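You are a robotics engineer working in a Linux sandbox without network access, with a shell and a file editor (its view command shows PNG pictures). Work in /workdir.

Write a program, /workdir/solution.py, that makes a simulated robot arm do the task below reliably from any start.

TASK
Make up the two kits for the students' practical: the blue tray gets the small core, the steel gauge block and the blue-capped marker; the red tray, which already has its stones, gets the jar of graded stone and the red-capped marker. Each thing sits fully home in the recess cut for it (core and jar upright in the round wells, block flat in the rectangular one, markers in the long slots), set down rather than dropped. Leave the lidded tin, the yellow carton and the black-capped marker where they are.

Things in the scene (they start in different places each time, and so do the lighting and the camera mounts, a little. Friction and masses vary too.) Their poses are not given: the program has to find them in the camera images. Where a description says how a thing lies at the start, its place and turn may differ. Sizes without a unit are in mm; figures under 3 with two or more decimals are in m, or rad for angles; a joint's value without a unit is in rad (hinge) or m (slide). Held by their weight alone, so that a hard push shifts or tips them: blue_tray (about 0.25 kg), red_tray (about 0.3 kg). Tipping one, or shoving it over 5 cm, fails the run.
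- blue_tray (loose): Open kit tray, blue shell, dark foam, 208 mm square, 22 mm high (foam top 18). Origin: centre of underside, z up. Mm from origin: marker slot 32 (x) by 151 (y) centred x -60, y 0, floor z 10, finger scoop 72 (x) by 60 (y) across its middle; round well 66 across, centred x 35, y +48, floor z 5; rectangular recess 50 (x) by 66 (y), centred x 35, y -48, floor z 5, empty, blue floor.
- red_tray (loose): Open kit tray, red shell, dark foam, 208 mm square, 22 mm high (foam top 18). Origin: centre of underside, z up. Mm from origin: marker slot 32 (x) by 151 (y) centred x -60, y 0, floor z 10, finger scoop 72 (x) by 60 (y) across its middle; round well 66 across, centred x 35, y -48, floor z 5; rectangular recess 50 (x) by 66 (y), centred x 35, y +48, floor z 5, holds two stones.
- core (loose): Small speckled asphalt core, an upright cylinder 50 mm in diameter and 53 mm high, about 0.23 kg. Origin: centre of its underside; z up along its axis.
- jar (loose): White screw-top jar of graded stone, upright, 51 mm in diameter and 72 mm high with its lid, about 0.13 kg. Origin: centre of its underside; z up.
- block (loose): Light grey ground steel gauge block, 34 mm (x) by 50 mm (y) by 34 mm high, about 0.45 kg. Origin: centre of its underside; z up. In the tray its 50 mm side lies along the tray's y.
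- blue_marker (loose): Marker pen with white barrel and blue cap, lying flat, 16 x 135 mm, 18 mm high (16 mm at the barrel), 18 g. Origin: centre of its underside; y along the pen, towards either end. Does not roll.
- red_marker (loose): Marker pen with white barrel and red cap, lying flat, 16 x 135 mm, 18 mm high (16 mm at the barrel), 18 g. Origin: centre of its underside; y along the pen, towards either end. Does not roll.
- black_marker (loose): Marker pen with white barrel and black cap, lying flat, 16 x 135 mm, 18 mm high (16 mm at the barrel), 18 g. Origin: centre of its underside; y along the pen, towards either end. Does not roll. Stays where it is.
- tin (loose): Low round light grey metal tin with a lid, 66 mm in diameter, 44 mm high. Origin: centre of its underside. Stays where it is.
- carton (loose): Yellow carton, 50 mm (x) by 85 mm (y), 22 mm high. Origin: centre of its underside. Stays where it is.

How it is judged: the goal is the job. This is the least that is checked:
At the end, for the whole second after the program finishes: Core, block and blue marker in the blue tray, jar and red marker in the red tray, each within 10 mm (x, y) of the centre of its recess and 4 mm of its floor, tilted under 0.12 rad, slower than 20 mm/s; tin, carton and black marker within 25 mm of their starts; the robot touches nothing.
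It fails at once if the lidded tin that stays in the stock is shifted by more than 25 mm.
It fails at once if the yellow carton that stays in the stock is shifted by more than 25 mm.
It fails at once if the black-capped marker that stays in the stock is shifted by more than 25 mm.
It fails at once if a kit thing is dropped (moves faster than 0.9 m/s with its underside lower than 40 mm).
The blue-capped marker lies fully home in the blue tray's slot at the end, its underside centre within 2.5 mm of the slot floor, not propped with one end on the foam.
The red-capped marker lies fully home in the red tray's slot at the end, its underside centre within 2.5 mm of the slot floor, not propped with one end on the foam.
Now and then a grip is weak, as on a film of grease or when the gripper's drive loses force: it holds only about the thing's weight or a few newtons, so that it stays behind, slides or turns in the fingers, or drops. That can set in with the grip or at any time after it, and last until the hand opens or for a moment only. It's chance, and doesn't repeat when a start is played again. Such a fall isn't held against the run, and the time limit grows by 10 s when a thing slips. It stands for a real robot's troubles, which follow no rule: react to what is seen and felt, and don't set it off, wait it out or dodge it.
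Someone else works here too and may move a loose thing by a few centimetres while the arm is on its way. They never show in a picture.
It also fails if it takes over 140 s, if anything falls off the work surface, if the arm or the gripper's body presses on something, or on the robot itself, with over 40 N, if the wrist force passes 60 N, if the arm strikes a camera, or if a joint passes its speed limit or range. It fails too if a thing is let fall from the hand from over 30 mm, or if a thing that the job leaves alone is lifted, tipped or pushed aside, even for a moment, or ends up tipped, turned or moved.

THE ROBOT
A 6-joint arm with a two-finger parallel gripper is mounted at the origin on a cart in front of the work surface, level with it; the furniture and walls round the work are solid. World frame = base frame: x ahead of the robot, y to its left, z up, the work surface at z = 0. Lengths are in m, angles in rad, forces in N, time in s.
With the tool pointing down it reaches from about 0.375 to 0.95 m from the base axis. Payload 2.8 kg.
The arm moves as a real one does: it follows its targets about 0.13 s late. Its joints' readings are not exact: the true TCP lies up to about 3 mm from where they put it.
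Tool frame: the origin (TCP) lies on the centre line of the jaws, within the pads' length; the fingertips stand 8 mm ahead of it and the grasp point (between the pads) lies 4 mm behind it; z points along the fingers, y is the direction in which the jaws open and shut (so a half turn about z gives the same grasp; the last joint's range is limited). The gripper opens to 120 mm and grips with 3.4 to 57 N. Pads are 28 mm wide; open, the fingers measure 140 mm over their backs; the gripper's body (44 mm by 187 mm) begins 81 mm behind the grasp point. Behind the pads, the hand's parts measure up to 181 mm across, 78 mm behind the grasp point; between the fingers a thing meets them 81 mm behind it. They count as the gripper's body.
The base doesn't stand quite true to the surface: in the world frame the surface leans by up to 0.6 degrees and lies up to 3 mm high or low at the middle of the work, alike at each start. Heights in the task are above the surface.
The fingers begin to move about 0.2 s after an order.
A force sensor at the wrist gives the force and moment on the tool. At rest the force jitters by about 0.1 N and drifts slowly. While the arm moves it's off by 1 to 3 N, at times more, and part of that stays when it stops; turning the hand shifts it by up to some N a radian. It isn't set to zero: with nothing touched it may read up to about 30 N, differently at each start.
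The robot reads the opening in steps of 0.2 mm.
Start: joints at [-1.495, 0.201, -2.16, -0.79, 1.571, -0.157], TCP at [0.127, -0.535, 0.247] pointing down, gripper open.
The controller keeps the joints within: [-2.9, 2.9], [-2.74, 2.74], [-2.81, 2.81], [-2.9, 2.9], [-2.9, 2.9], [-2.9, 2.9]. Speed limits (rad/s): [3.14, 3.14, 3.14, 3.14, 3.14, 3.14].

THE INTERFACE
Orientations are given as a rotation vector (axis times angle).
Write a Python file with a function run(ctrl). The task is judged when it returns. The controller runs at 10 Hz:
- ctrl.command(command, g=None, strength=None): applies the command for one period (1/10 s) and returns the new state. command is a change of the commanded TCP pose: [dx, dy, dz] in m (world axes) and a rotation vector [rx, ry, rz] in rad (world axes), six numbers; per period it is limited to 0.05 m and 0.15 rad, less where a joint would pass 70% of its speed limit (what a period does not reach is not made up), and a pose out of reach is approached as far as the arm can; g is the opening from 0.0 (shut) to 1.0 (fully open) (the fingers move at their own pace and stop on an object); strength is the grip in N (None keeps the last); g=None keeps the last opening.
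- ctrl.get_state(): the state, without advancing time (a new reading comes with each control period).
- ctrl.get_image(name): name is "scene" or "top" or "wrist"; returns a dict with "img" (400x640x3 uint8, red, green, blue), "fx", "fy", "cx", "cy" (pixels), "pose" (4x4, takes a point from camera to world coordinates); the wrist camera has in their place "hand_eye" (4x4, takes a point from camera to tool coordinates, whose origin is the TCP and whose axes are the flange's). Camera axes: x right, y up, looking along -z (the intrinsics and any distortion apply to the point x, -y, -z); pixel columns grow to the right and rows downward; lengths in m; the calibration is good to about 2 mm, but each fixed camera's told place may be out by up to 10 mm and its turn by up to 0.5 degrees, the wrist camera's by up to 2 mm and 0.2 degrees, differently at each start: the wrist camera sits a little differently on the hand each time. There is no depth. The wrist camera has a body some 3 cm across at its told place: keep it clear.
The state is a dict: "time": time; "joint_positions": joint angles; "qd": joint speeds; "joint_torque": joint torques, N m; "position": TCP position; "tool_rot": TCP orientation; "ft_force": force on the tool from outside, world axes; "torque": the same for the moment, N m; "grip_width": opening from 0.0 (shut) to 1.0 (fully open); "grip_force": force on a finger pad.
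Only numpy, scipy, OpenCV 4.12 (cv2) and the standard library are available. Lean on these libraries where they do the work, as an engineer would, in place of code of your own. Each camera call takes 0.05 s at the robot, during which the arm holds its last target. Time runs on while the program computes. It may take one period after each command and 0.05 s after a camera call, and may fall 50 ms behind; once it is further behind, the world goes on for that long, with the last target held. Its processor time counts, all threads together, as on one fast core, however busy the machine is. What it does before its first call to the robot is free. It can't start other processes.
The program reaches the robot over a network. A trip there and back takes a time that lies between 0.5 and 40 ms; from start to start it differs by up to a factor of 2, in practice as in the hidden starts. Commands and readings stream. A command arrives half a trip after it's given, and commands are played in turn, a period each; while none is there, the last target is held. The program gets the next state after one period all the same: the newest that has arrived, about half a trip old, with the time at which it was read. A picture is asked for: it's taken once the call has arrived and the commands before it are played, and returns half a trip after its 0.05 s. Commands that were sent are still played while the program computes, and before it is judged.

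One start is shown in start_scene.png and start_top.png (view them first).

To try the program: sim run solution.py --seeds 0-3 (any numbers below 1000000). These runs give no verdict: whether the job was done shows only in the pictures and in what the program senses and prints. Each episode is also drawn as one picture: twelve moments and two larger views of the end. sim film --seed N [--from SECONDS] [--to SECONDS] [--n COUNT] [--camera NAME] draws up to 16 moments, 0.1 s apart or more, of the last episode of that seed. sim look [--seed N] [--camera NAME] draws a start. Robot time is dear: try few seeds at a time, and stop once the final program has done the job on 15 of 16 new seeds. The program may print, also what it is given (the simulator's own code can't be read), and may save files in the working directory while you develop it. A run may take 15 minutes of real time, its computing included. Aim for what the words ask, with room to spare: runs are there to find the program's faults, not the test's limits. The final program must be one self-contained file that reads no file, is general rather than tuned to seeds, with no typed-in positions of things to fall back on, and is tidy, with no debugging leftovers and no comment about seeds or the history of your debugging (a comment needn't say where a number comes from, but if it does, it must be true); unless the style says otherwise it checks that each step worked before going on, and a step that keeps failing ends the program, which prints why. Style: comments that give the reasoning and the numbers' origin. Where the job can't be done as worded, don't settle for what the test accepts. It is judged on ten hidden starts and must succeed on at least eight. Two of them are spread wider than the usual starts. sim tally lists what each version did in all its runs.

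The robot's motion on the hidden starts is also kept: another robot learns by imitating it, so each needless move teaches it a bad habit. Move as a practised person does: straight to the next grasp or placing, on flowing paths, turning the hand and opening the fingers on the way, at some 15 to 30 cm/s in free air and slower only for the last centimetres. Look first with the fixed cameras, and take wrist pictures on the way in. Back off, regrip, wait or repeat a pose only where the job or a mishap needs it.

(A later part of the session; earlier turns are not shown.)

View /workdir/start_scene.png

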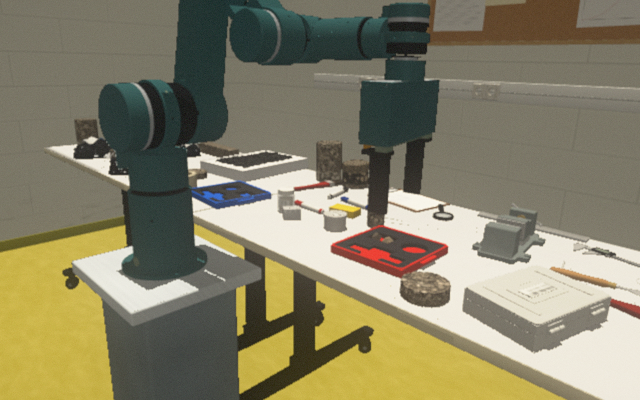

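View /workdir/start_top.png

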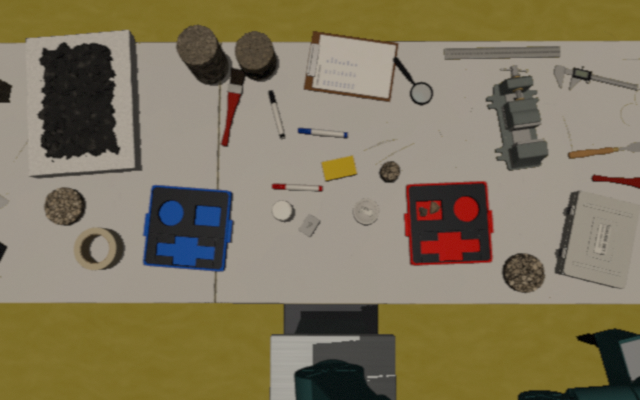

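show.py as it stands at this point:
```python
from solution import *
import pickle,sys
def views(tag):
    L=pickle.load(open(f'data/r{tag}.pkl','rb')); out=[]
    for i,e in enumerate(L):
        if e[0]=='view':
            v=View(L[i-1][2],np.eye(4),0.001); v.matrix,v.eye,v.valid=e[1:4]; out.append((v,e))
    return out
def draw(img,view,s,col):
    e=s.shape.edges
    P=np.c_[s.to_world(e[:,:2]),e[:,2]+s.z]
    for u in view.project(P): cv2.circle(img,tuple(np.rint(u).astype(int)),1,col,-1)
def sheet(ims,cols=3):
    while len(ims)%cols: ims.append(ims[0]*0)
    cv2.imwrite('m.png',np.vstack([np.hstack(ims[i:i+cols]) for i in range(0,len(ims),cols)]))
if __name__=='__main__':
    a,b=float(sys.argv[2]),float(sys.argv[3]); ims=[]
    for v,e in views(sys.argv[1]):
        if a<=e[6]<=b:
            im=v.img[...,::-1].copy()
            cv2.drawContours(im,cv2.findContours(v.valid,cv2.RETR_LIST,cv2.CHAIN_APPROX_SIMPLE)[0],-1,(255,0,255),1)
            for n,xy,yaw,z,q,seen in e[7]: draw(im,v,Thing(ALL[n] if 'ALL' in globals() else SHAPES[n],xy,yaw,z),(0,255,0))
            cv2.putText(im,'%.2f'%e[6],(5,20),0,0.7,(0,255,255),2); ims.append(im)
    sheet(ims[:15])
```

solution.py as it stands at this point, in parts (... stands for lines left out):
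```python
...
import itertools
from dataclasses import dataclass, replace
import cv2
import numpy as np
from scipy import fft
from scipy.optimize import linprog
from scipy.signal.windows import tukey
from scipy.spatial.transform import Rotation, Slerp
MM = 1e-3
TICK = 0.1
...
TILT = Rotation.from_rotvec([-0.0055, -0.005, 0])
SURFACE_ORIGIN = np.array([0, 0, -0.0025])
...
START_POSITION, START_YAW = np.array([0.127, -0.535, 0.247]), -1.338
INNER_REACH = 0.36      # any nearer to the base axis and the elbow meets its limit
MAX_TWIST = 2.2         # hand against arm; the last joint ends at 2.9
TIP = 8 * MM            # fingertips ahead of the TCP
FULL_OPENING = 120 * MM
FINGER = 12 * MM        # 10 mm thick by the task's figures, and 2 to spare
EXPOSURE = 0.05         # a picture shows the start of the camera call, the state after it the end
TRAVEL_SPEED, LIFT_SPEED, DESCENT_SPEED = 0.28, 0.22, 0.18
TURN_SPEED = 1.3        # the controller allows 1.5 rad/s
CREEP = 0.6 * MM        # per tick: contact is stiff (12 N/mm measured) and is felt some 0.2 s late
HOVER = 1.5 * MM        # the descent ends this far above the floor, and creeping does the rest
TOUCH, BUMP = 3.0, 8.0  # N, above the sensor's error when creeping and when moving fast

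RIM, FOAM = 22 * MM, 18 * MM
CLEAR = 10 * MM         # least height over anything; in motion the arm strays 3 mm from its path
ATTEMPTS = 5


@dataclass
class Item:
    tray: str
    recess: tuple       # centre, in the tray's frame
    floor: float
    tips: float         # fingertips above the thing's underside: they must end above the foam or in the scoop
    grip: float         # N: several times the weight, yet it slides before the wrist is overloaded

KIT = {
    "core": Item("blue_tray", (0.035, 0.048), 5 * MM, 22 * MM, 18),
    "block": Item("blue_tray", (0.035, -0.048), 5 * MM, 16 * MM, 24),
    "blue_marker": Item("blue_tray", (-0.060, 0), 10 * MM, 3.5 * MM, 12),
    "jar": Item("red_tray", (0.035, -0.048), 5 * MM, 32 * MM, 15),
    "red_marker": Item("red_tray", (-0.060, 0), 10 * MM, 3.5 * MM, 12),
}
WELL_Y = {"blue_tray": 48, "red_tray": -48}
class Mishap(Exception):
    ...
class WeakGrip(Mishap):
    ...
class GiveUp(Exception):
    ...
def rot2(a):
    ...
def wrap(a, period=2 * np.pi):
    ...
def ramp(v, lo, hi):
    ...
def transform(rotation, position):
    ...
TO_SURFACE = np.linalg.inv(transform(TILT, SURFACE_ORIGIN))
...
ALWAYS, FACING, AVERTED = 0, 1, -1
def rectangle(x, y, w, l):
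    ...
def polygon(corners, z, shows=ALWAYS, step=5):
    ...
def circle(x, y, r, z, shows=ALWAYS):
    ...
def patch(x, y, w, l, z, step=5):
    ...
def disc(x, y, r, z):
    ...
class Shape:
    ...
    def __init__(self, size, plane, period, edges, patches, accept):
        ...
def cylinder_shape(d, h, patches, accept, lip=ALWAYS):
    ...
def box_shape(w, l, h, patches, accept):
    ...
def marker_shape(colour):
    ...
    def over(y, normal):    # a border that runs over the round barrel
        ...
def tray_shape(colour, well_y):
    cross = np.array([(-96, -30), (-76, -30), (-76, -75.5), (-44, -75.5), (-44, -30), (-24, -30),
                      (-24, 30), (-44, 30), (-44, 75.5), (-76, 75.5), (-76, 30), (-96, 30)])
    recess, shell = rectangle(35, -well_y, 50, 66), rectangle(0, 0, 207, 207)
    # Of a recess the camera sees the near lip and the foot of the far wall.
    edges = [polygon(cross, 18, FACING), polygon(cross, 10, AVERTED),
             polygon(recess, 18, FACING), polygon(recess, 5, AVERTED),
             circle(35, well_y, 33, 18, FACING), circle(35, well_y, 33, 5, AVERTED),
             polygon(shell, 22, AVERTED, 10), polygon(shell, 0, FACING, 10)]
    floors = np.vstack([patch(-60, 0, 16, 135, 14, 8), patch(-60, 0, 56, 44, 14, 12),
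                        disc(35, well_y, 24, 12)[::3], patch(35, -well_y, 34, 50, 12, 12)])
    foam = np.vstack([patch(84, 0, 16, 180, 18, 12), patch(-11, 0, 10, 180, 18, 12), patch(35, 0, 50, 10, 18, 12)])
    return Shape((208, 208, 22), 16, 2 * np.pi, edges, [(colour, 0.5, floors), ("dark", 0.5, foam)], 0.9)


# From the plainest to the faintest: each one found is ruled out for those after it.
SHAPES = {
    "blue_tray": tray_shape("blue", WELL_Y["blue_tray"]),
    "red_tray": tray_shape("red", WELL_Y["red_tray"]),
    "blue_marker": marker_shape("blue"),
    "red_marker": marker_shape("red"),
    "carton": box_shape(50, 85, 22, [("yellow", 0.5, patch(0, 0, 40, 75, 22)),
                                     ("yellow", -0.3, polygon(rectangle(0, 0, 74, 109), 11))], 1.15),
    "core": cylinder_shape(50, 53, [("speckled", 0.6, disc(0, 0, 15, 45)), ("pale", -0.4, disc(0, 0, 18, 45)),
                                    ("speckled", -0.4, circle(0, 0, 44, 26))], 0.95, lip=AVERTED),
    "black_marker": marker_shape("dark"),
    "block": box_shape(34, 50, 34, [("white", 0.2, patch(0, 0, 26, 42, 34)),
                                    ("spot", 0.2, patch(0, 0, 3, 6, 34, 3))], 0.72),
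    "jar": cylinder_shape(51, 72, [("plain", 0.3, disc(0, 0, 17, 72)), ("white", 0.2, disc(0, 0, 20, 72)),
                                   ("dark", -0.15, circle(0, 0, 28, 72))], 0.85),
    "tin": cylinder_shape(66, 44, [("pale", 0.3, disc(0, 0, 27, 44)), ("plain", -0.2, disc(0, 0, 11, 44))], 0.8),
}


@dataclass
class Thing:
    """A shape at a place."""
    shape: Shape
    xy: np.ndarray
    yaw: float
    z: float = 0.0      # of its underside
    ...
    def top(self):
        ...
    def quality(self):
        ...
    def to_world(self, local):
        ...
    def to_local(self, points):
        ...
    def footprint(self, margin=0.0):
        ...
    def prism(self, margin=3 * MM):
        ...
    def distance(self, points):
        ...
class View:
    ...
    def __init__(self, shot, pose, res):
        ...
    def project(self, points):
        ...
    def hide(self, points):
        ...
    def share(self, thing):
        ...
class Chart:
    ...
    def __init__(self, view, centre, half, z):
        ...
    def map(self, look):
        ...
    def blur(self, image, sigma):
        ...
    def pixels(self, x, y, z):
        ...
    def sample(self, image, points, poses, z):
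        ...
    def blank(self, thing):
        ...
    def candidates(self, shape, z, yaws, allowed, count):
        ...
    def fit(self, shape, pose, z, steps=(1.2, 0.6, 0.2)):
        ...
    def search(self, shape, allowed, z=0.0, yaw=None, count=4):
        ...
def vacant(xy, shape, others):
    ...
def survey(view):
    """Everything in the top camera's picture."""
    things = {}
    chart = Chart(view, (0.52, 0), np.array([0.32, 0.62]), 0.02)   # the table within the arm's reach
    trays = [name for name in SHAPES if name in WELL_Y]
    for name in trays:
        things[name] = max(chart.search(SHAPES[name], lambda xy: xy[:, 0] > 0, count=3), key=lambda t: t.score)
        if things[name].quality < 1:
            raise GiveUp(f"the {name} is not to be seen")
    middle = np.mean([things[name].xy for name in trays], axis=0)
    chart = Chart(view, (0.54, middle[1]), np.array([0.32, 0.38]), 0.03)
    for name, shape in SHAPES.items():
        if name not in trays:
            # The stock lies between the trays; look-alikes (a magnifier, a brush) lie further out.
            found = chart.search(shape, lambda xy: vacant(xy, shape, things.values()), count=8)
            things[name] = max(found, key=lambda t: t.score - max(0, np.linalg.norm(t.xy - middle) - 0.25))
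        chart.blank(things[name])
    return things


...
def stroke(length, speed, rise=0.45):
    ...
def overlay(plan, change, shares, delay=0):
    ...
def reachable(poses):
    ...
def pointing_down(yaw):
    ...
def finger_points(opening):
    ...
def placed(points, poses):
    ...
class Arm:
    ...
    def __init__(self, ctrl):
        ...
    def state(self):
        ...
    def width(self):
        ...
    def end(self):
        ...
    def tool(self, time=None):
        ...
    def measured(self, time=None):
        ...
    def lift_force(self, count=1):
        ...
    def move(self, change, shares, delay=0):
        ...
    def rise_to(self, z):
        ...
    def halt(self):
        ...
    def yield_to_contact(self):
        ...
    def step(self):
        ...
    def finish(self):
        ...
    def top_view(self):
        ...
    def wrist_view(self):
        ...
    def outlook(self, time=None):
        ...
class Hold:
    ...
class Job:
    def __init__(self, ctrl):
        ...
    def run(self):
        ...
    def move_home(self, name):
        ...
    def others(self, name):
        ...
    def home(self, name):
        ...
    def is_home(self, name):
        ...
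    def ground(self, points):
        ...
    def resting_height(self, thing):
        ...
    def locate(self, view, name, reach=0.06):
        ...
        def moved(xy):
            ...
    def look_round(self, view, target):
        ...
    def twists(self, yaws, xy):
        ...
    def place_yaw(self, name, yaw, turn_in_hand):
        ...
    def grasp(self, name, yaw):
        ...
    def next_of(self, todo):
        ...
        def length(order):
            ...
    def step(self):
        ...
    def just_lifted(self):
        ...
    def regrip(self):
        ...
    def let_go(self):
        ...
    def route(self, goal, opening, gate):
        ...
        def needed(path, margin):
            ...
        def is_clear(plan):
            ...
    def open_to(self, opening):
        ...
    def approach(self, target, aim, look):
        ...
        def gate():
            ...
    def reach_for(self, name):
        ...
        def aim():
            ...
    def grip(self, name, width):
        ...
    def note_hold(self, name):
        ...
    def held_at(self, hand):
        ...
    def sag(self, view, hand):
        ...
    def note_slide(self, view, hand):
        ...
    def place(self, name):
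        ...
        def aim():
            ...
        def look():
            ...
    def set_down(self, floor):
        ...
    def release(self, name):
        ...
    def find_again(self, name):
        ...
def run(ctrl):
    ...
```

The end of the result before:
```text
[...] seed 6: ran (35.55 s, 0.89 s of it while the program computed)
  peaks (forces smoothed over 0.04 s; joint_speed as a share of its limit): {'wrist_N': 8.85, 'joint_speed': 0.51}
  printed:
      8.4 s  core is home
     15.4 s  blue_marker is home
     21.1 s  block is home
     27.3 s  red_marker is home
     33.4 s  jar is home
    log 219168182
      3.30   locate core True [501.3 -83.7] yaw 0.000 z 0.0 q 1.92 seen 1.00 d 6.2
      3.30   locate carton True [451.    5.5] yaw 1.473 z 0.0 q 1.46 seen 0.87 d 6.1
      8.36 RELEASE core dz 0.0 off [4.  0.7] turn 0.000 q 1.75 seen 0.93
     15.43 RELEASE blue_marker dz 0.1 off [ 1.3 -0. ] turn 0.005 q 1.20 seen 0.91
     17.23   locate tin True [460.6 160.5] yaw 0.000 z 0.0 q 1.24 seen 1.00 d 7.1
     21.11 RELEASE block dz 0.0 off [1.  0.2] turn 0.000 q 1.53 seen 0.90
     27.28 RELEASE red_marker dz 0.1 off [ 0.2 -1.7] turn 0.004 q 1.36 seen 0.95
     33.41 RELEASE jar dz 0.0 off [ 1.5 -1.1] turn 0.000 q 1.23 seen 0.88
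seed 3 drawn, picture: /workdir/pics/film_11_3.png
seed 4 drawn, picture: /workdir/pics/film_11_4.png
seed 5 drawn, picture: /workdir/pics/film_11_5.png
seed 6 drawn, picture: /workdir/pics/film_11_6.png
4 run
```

```bash
cd /workdir; python3 show.py 219194316 16 25; cp m.png m0.png; python3 - <<'E'
from show import *
ims=[]
for tag,ts in (('219168477',(20.15,25.93,)),('219168182',(8.36,)),('219194316',(50.92,))):
    V=views(tag)
    for t in ts:
      k=int(np.argmin([abs(e[6]-t) for v,e in V]))
      for v,e in V[k-2:k+1]:
        im=v.img[...,::-1].copy()
        for n,xy,yaw,z,q,seen in e[7]: draw(im,v,Thing(SHAPES[n],xy,yaw,z),(0,255,0))
        cv2.putText(im,'%.2f'%e[6],(5,20),0,0.7,(0,255,255),2); ims.append(im)
sheet(ims)
E
```

View /workdir/m0.png

View /workdir/m.png

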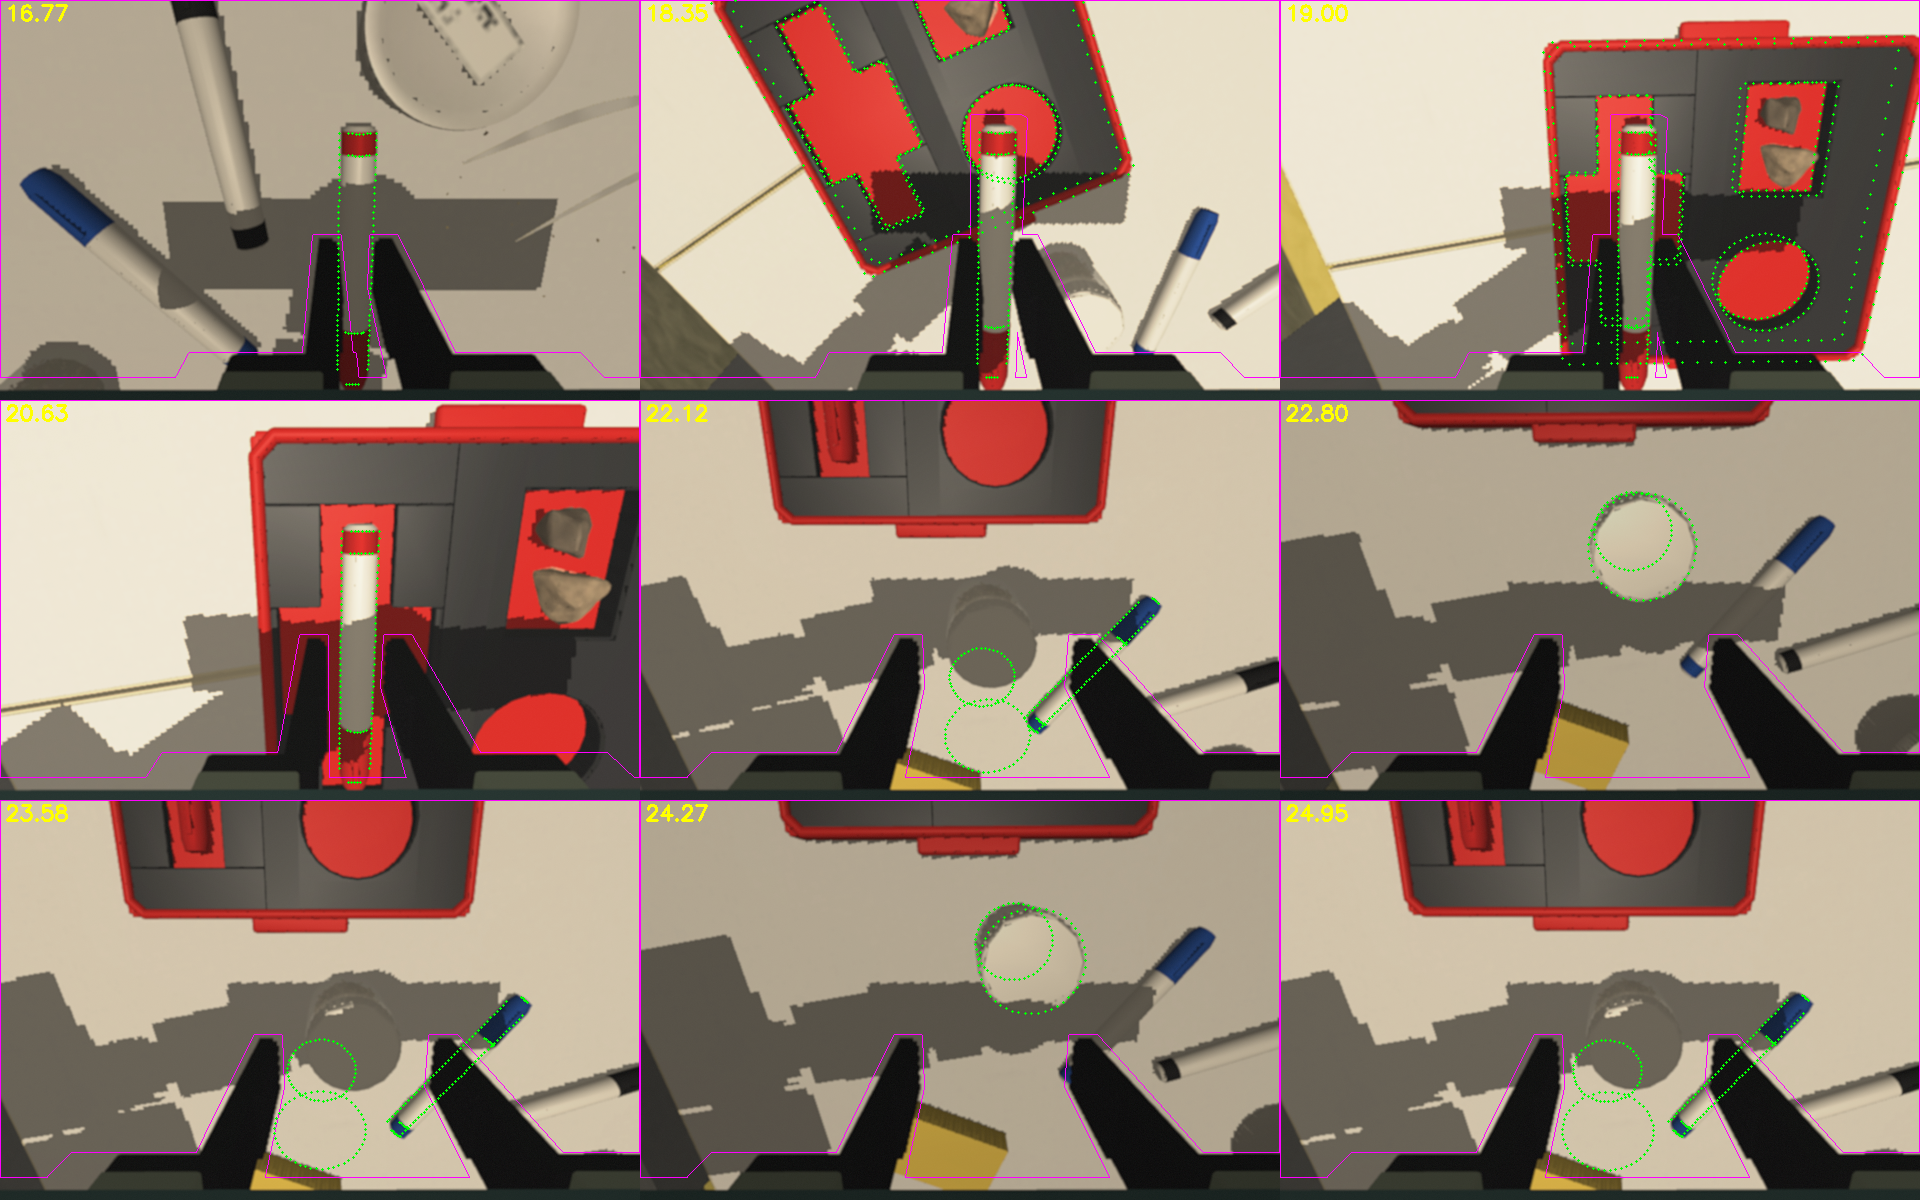

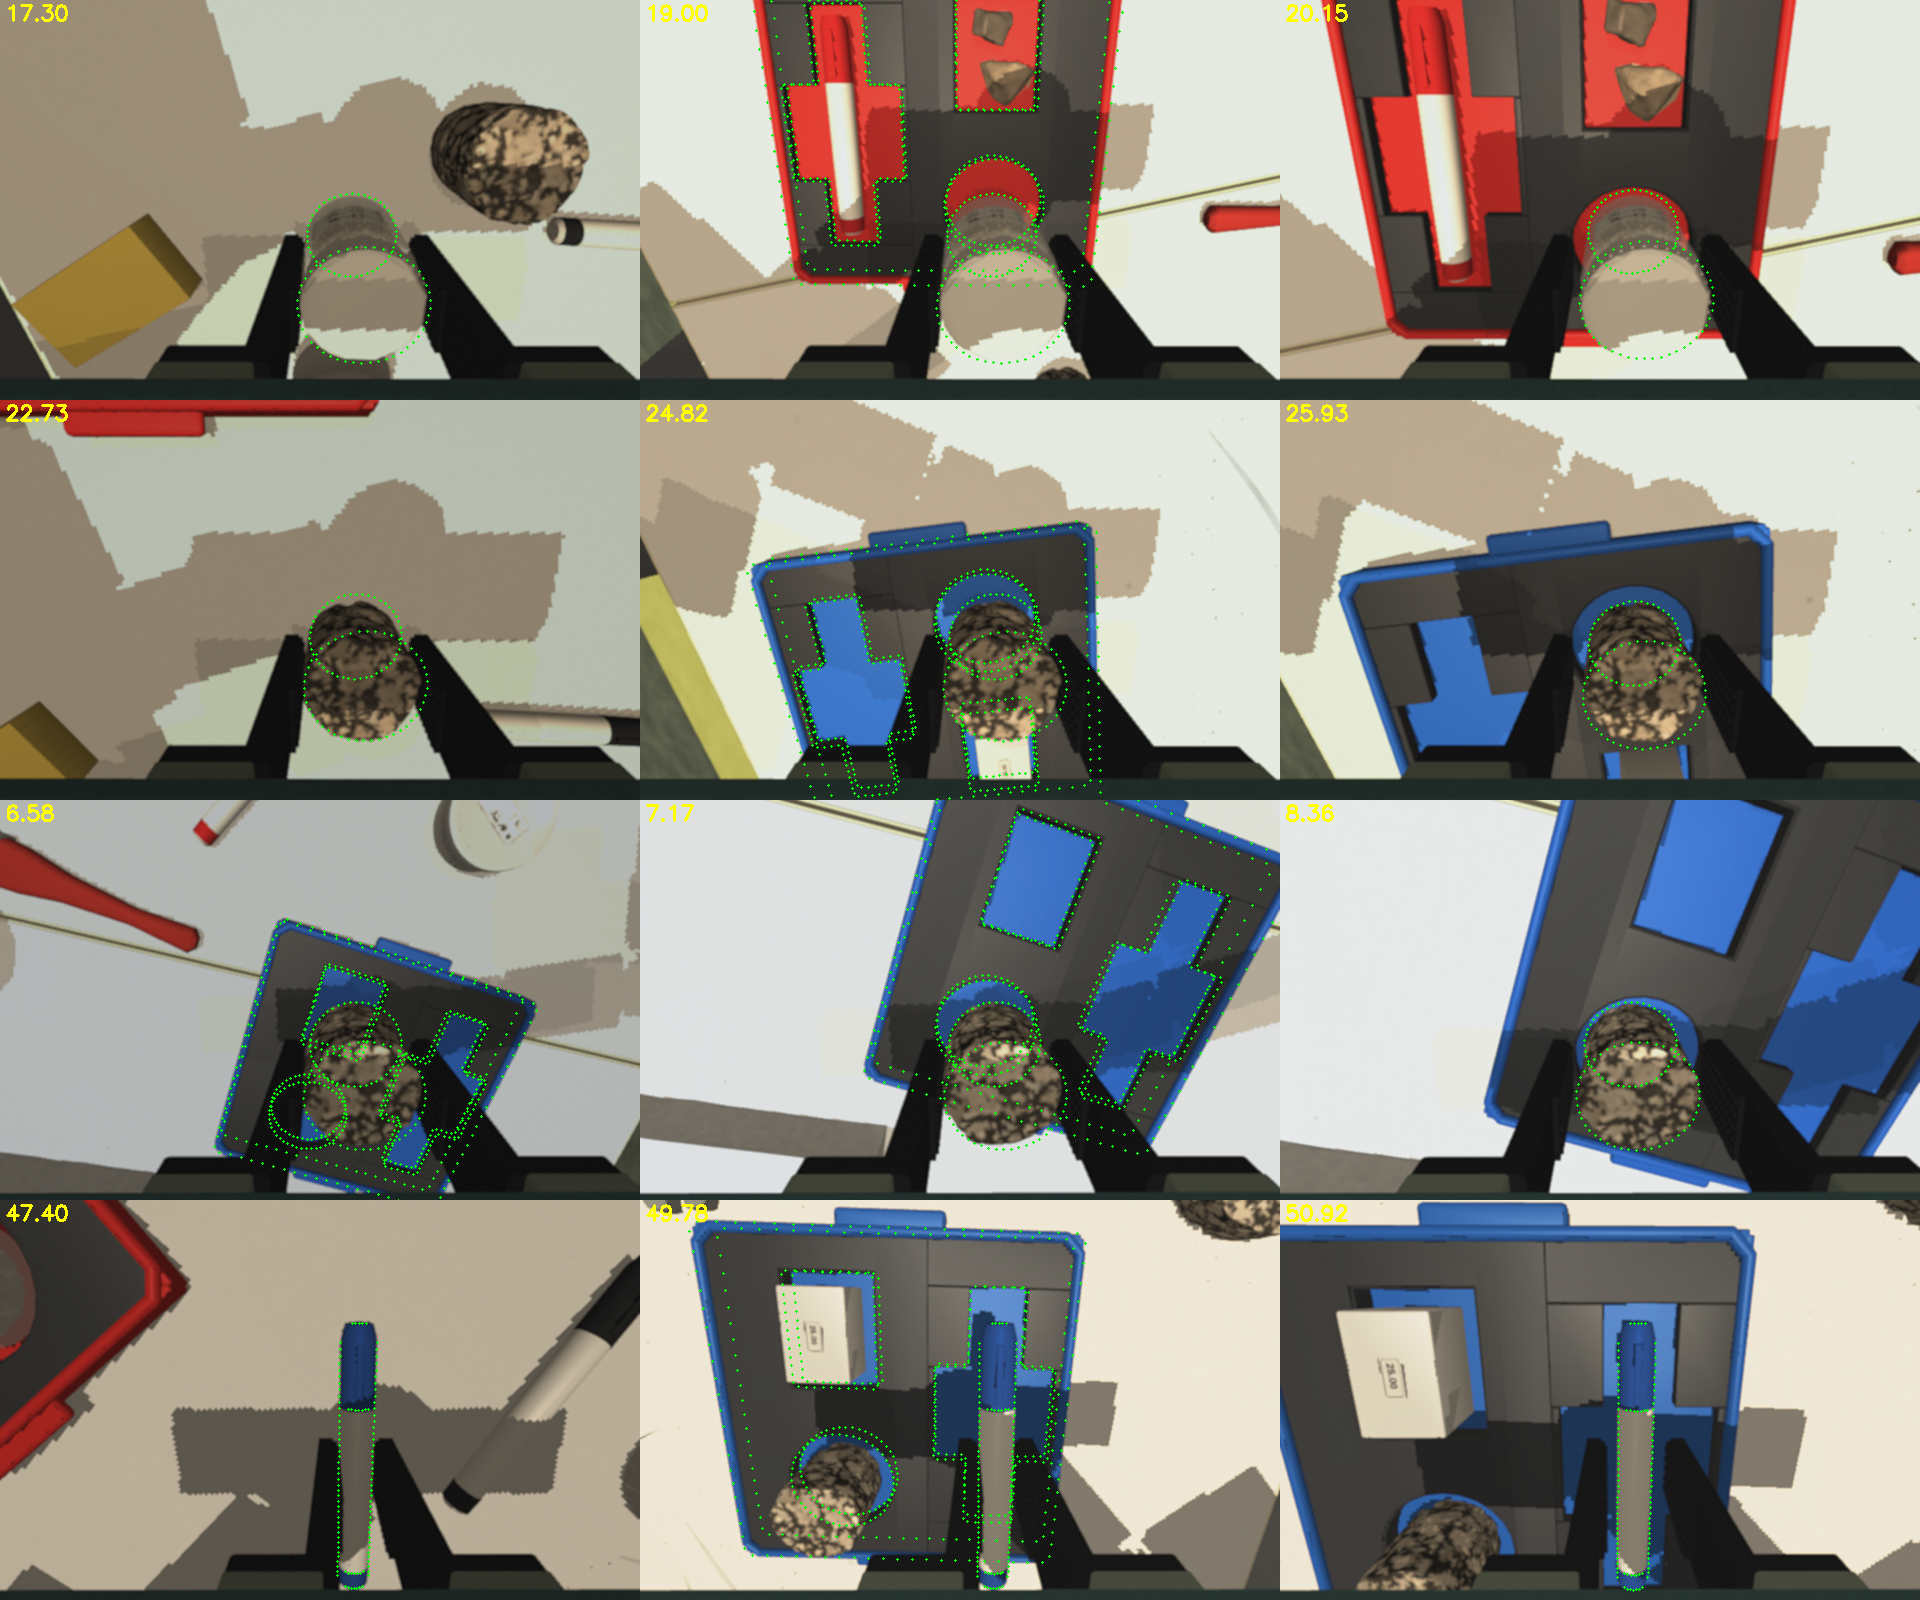

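```bash
cd /workdir; grep -H HOLD data/r*.txt | cut -c6-; python3 - <<'E'
s=open('solution.py').read()
def rep(a,b):
    global s
    assert a in s,a
    s=s.replace(a,b)
def between(a,b,new):
    global s
    i=s.index(a); j=s.index(b,i); s=s[:i]+new+s[j:]
between('    "block": box_shape','@dataclass\nclass Thing','''    "block": box_shape(34, 50, 34, [("spot", 0.15, patch(0, 0, 3, 6, 34, 3))], 0.6),
    "jar": cylinder_shape(51, 72, [("plain", 0.1, disc(0, 0, 17, 72))], 0.6),
    "tin": cylinder_shape(66, 44, [("plain", -0.2, disc(0, 0, 11, 44))], 0.6),
}
# From the top camera the grey things are too small for their edges alone, but the hand casts no shadow
# on them yet, so brightness can help. The dark ring that the jar mustn't have is the magnifier's.
UNSHADED = {
    "block": box_shape(34, 50, 34, [("white", 0.2, patch(0, 0, 26, 42, 34)), ("spot", 0.2, patch(0, 0, 3, 6, 34, 3))], 0),
    "jar": cylinder_shape(51, 72, [("plain", 0.3, disc(0, 0, 17, 72)), ("white", 0.2, disc(0, 0, 20, 72)),
                                   ("dark", -0.15, circle(0, 0, 28, 72))], 0),
    "tin": cylinder_shape(66, 44, [("pale", 0.3, disc(0, 0, 27, 44)), ("plain", -0.2, disc(0, 0, 11, 44))], 0),
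}


''')
rep('''            found = chart.search(shape, lambda xy: vacant(xy, shape, things.values()), count=8)
            things[name] = max(found, key=lambda t: t.score - max(0, np.linalg.norm(t.xy - middle) - 0.25))
''','''            found = chart.search(UNSHADED.get(name, shape), lambda xy: vacant(xy, shape, things.values()), count=8)
            best = max(found, key=lambda t: t.score - max(0, np.linalg.norm(t.xy - middle) - 0.25))
            things[name] = replace(best, shape=shape)
''')
open('solution.py','w').write(s)
E
cat > bench.py <<'E'
from show import *
import glob,re
cv2.setNumThreads(1)
def cases(tags):
    C=[]
    for tag in tags:
        V=views(tag); txt=open(f'data/r{tag}.txt').read()
        for n in SHAPES:
            if 'tray' in n: continue
            m=re.search(r'([\d.]+) HOLD '+n,txt); tend=float(m.group(1))-0.05 if m else 1e9
            S=[(e[6],xy,yaw) for v,e in V if e[6]<tend for nn,xy,yaw,z,q,seen in e[7] if nn==n]
            if not S: continue
            gt=S[-1]; t0=0
            if any(np.linalg.norm(s[1]-gt[1])>0.012 for s in S) or n=='core': t0=min(s[0] for s in S if np.linalg.norm(s[1]-gt[1])<0.012)-0.01
            th=Thing(SHAPES[n],gt[1],gt[2])
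            for v,e in V:
                if t0<=e[6]<tend and v.share(th)>0.85 and np.linalg.norm(e[4][:2]-th.xy)<0.14:
                    held=[x for x in re.findall(r'([\d.]+) (HOLD|RELEASE)',txt) if float(x[0])<=e[6]+0.01]
                    if held and (held[-1][1]=='HOLD') and np.linalg.norm(e[4][:2]-th.xy)<0.09: continue
                    C.append((tag,e[6],n,v,th))
    return C
if __name__=='__main__':
    tags=[g[6:-4] for g in sorted(glob.glob('data/r*.pkl'))][1:]
    R={};bad=[]
    for tag,t,n,v,th in cases(tags):
        sh=SHAPES[n]; c=Chart(v,th.xy,0.075+sh.radius,sh.plane)
        F=c.search(sh,lambda xy:np.linalg.norm(xy-th.xy,axis=1)<0.06,0,th.yaw,6)
        d=[np.linalg.norm(f.xy-th.xy) for f in F]
        tr=c.fit(sh,(*th.xy,th.yaw),0); rank=min([i for i,x in enumerate(d) if x<0.007],default=9)
        fa=max([f for f,x in zip(F,d) if x>0.008],key=lambda f:f.score,default=None)
        R.setdefault(n,[]).append((tr.quality,fa.quality if fa else 0,rank,np.linalg.norm(tr.xy-th.xy)*1e3))
        if tr.quality<1.05 or rank>2 or (fa and fa.score>tr.score-0.05):
            im=v.img[...,::-1].copy(); draw(im,v,tr,(0,255,0)); 
            if fa: draw(im,v,fa,(0,0,255))
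            cv2.putText(im,'%s %s %.1f true %.2f false %.2f rank %d'%(tag,n,t,tr.quality,fa.quality if fa else 0,rank),(5,20),0,0.55,(0,255,255),2); bad.append(im)
    for n,r in R.items():
        r=np.array(r); print(n,len(r),'true',np.percentile(r[:,0],[0,5,50]).round(2),'false',np.percentile(r[:,1],[50,95,100]).round(2),'margin',np.sort(r[:,0]-r[:,1])[:3].round(2),'rank',np.bincount(r[:,2].astype(int)),'err',np.percentile(r[:,3],[50,95]).round(1))
    print(len(bad))
    if bad: sheet(bad[:15])
E
python3 bench.py
```

View /workdir/m.png

```text
r218759470.txt:  4.83 HOLD core [-0.5  1.8] yaw 1.571 z -21.7 q 1.84 seen 0.61 w 49.8 F 18.0
r218759470.txt: 10.18 HOLD jar [-2.5 -0.3] yaw 1.571 z -36.3 q 1.19 seen 0.61 w 49.2 F 15.0
r218939048.txt:  4.80 HOLD core [ 0.7 -0.1] yaw 1.571 z -22.0 q 1.83 seen 0.60 w 49.8 F 18.0
r218939048.txt:  9.77 HOLD block [-0.8  0.3] yaw -3.142 z -16.1 q 1.56 seen 0.60 w 49.9 F 24.0
r218939048.txt: 16.24 HOLD blue_marker [ 3.8 -0.5] yaw -1.571 z -3.5 q 1.22 seen 0.60 w 16.3 F 12.0
r218939048.txt: 21.82 HOLD jar [-2.4 -0.1] yaw 1.571 z -32.2 q 1.39 seen 0.59 w 49.8 F 15.0
r218939048.txt: 26.94 HOLD red_marker [-2.4  0.8] yaw -1.571 z -4.0 q 1.22 seen 0.57 w 16.3 F 12.0
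r218941504.txt:  4.42 HOLD core [-2.1  1.1] yaw 1.571 z -21.7 q 1.95 seen 0.61 w 49.8 F 18.0
r218941504.txt:  9.43 HOLD jar [-0.3  1.4] yaw 1.571 z -32.2 q 1.14 seen 0.58 w 49.2 F 15.0
r218941504.txt: 14.90 HOLD blue_marker [0.2 0.8] yaw 1.571 z -4.2 q 1.47 seen 0.55 w 16.3 F 12.0
r218941504.txt: 20.72 HOLD block [-2.   1.9] yaw 1.571 z -16.1 q 1.36 seen 0.47 w 33.9 F 23.9
r218941504.txt: 26.22 HOLD red_marker [-0.4  0.7] yaw 1.571 z -3.8 q 1.43 seen 0.55 w 16.3 F 12.0
r219167620.txt:  4.65 HOLD block [-0.4  1.6] yaw -3.142 z -15.7 q 1.09 seen 0.58 w 49.9 F 24.0 sag 1.5
r219167620.txt: 11.01 HOLD red_marker [0.6 0.7] yaw -1.571 z -3.2 q 1.46 seen 0.51 w 16.3 F 12.0 sag 1.5
r219167620.txt: 17.47 HOLD jar [1.1 1.2] yaw -1.571 z -32.1 q 1.20 seen 0.58 w 49.2 F 15.0 sag 1.5
r219167620.txt: 22.68 HOLD core [-0.5  0.3] yaw -1.571 z -22.1 q 2.30 seen 0.61 w 49.8 F 18.0 sag 7.5
r219167620.txt: 27.77 HOLD blue_marker [0.5 0.7] yaw 1.571 z -3.8 q 1.50 seen 0.56 w 16.3 F 12.0 sag 4.5
r219168182.txt:  4.48 HOLD core [-0.7 -1.5] yaw 1.571 z -22.0 q 2.14 seen 0.62 w 49.8 F 18.0 sag 4.5
r219168182.txt: 12.20 HOLD blue_marker [-0.2 -0.4] yaw -1.571 z -3.6 q 1.57 seen 0.49 w 16.3 F 12.0 sag 0.0
r219168182.txt: 18.17 HOLD block [-0.8  0.5] yaw 0.000 z -16.0 q 1.26 seen 0.60 w 49.9 F 23.9 sag 1.5
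r219168182.txt: 23.49 HOLD red_marker [-0.5  0.1] yaw 1.571 z -3.5 q 1.61 seen 0.56 w 16.3 F 12.0 sag 0.0
r219168182.txt: 30.18 HOLD jar [-0.6 -0.1] yaw 1.571 z -32.0 q 1.51 seen 0.58 w 49.8 F 15.0 sag 1.5
r219168477.txt:  4.44 HOLD block [-0.9 -2.8] yaw -3.142 z -16.6 q 1.05 seen 0.64 w 49.9 F 24.0 sag 1.5
r219168477.txt: 10.37 HOLD red_marker [ 0.8 -0. ] yaw -1.571 z -3.4 q 1.56 seen 0.51 w 16.3 F 12.0 sag 1.5
r219168477.txt: 17.30 HOLD jar [ 0.6 -0. ] yaw -1.571 z -31.9 q 0.91 seen 0.58 w 49.9 F 15.0 sag 0.0
r219168477.txt: 22.73 HOLD core [ 3.5 -1.5] yaw -1.571 z -22.2 q 2.06 seen 0.62 w 49.8 F 18.0 sag 1.5
r219168477.txt: 28.76 HOLD blue_marker [0.8 0. ] yaw 1.571 z -3.6 q 1.53 seen 0.56 w 16.3 F 12.0 sag 4.5
r219194316.txt:  4.54 HOLD block [0.1 0.6] yaw 1.571 z -16.6 q 1.19 seen 0.49 w 33.9 F 24.0 sag 0.0
r219194316.txt: 11.44 HOLD core [ 2.5 -0.5] yaw 1.571 z -21.9 q 2.17 seen 0.61 w 49.8 F 18.0 sag 1.5
r219194316.txt: 16.77 HOLD red_marker [-0.7  0.6] yaw 1.571 z -3.6 q 1.23 seen 0.57 w 16.3 F 12.0 sag 0.0
r219194316.txt: 42.66 HOLD jar [0.8 0.4] yaw -1.571 z -31.8 q 1.06 seen 0.57 w 49.9 F 15.0 sag 1.5
r219194316.txt: 47.40 HOLD blue_marker [0.1 0.4] yaw -1.571 z -3.8 q 1.25 seen 0.49 w 16.3 F 12.0 sag 3.0
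red_marker 10 true [1.26 1.35 1.58] false [1.03 1.18 1.2 ] margin [0.3  0.37 0.38] rank [10] err [1.1 3.8]
carton 7 true [1.41 1.42 1.45] false [1.08 1.22 1.22] margin [0.21 0.23 0.25] rank [7] err [0.2 1.4]
core 10 true [1.54 1.56 1.8 ] false [1.48 1.66 1.68] margin [0.07 0.13 0.16] rank [8 0 2] err [0.7 2.8]
black_marker 11 true [1.26 1.27 1.52] false [0.97 1.14 1.17] margin [0.22 0.26 0.35] rank [11] err [0.7 3.7]
block 11 true [1.54 1.56 1.65] false [0.95 1.23 1.29] margin [0.41 0.41 0.45] rank [11] err [1.  2.3]
jar 37 true [1.22 1.26 1.33] false [0.67 0.79 0.95] margin [0.38 0.41 0.48] rank [37] err [0.9 3. ]
blue_marker 11 true [1.34 1.37 1.54] false [0.95 1.19 1.23] margin [0.34 0.35 0.38] rank [11] err [0.4 3.7]
tin 3 true [1.19 1.2  1.28] false [0.56 0.6  0.6 ] margin [0.65 0.72 0.75] rank [3] err [0.  3.6]
0
```

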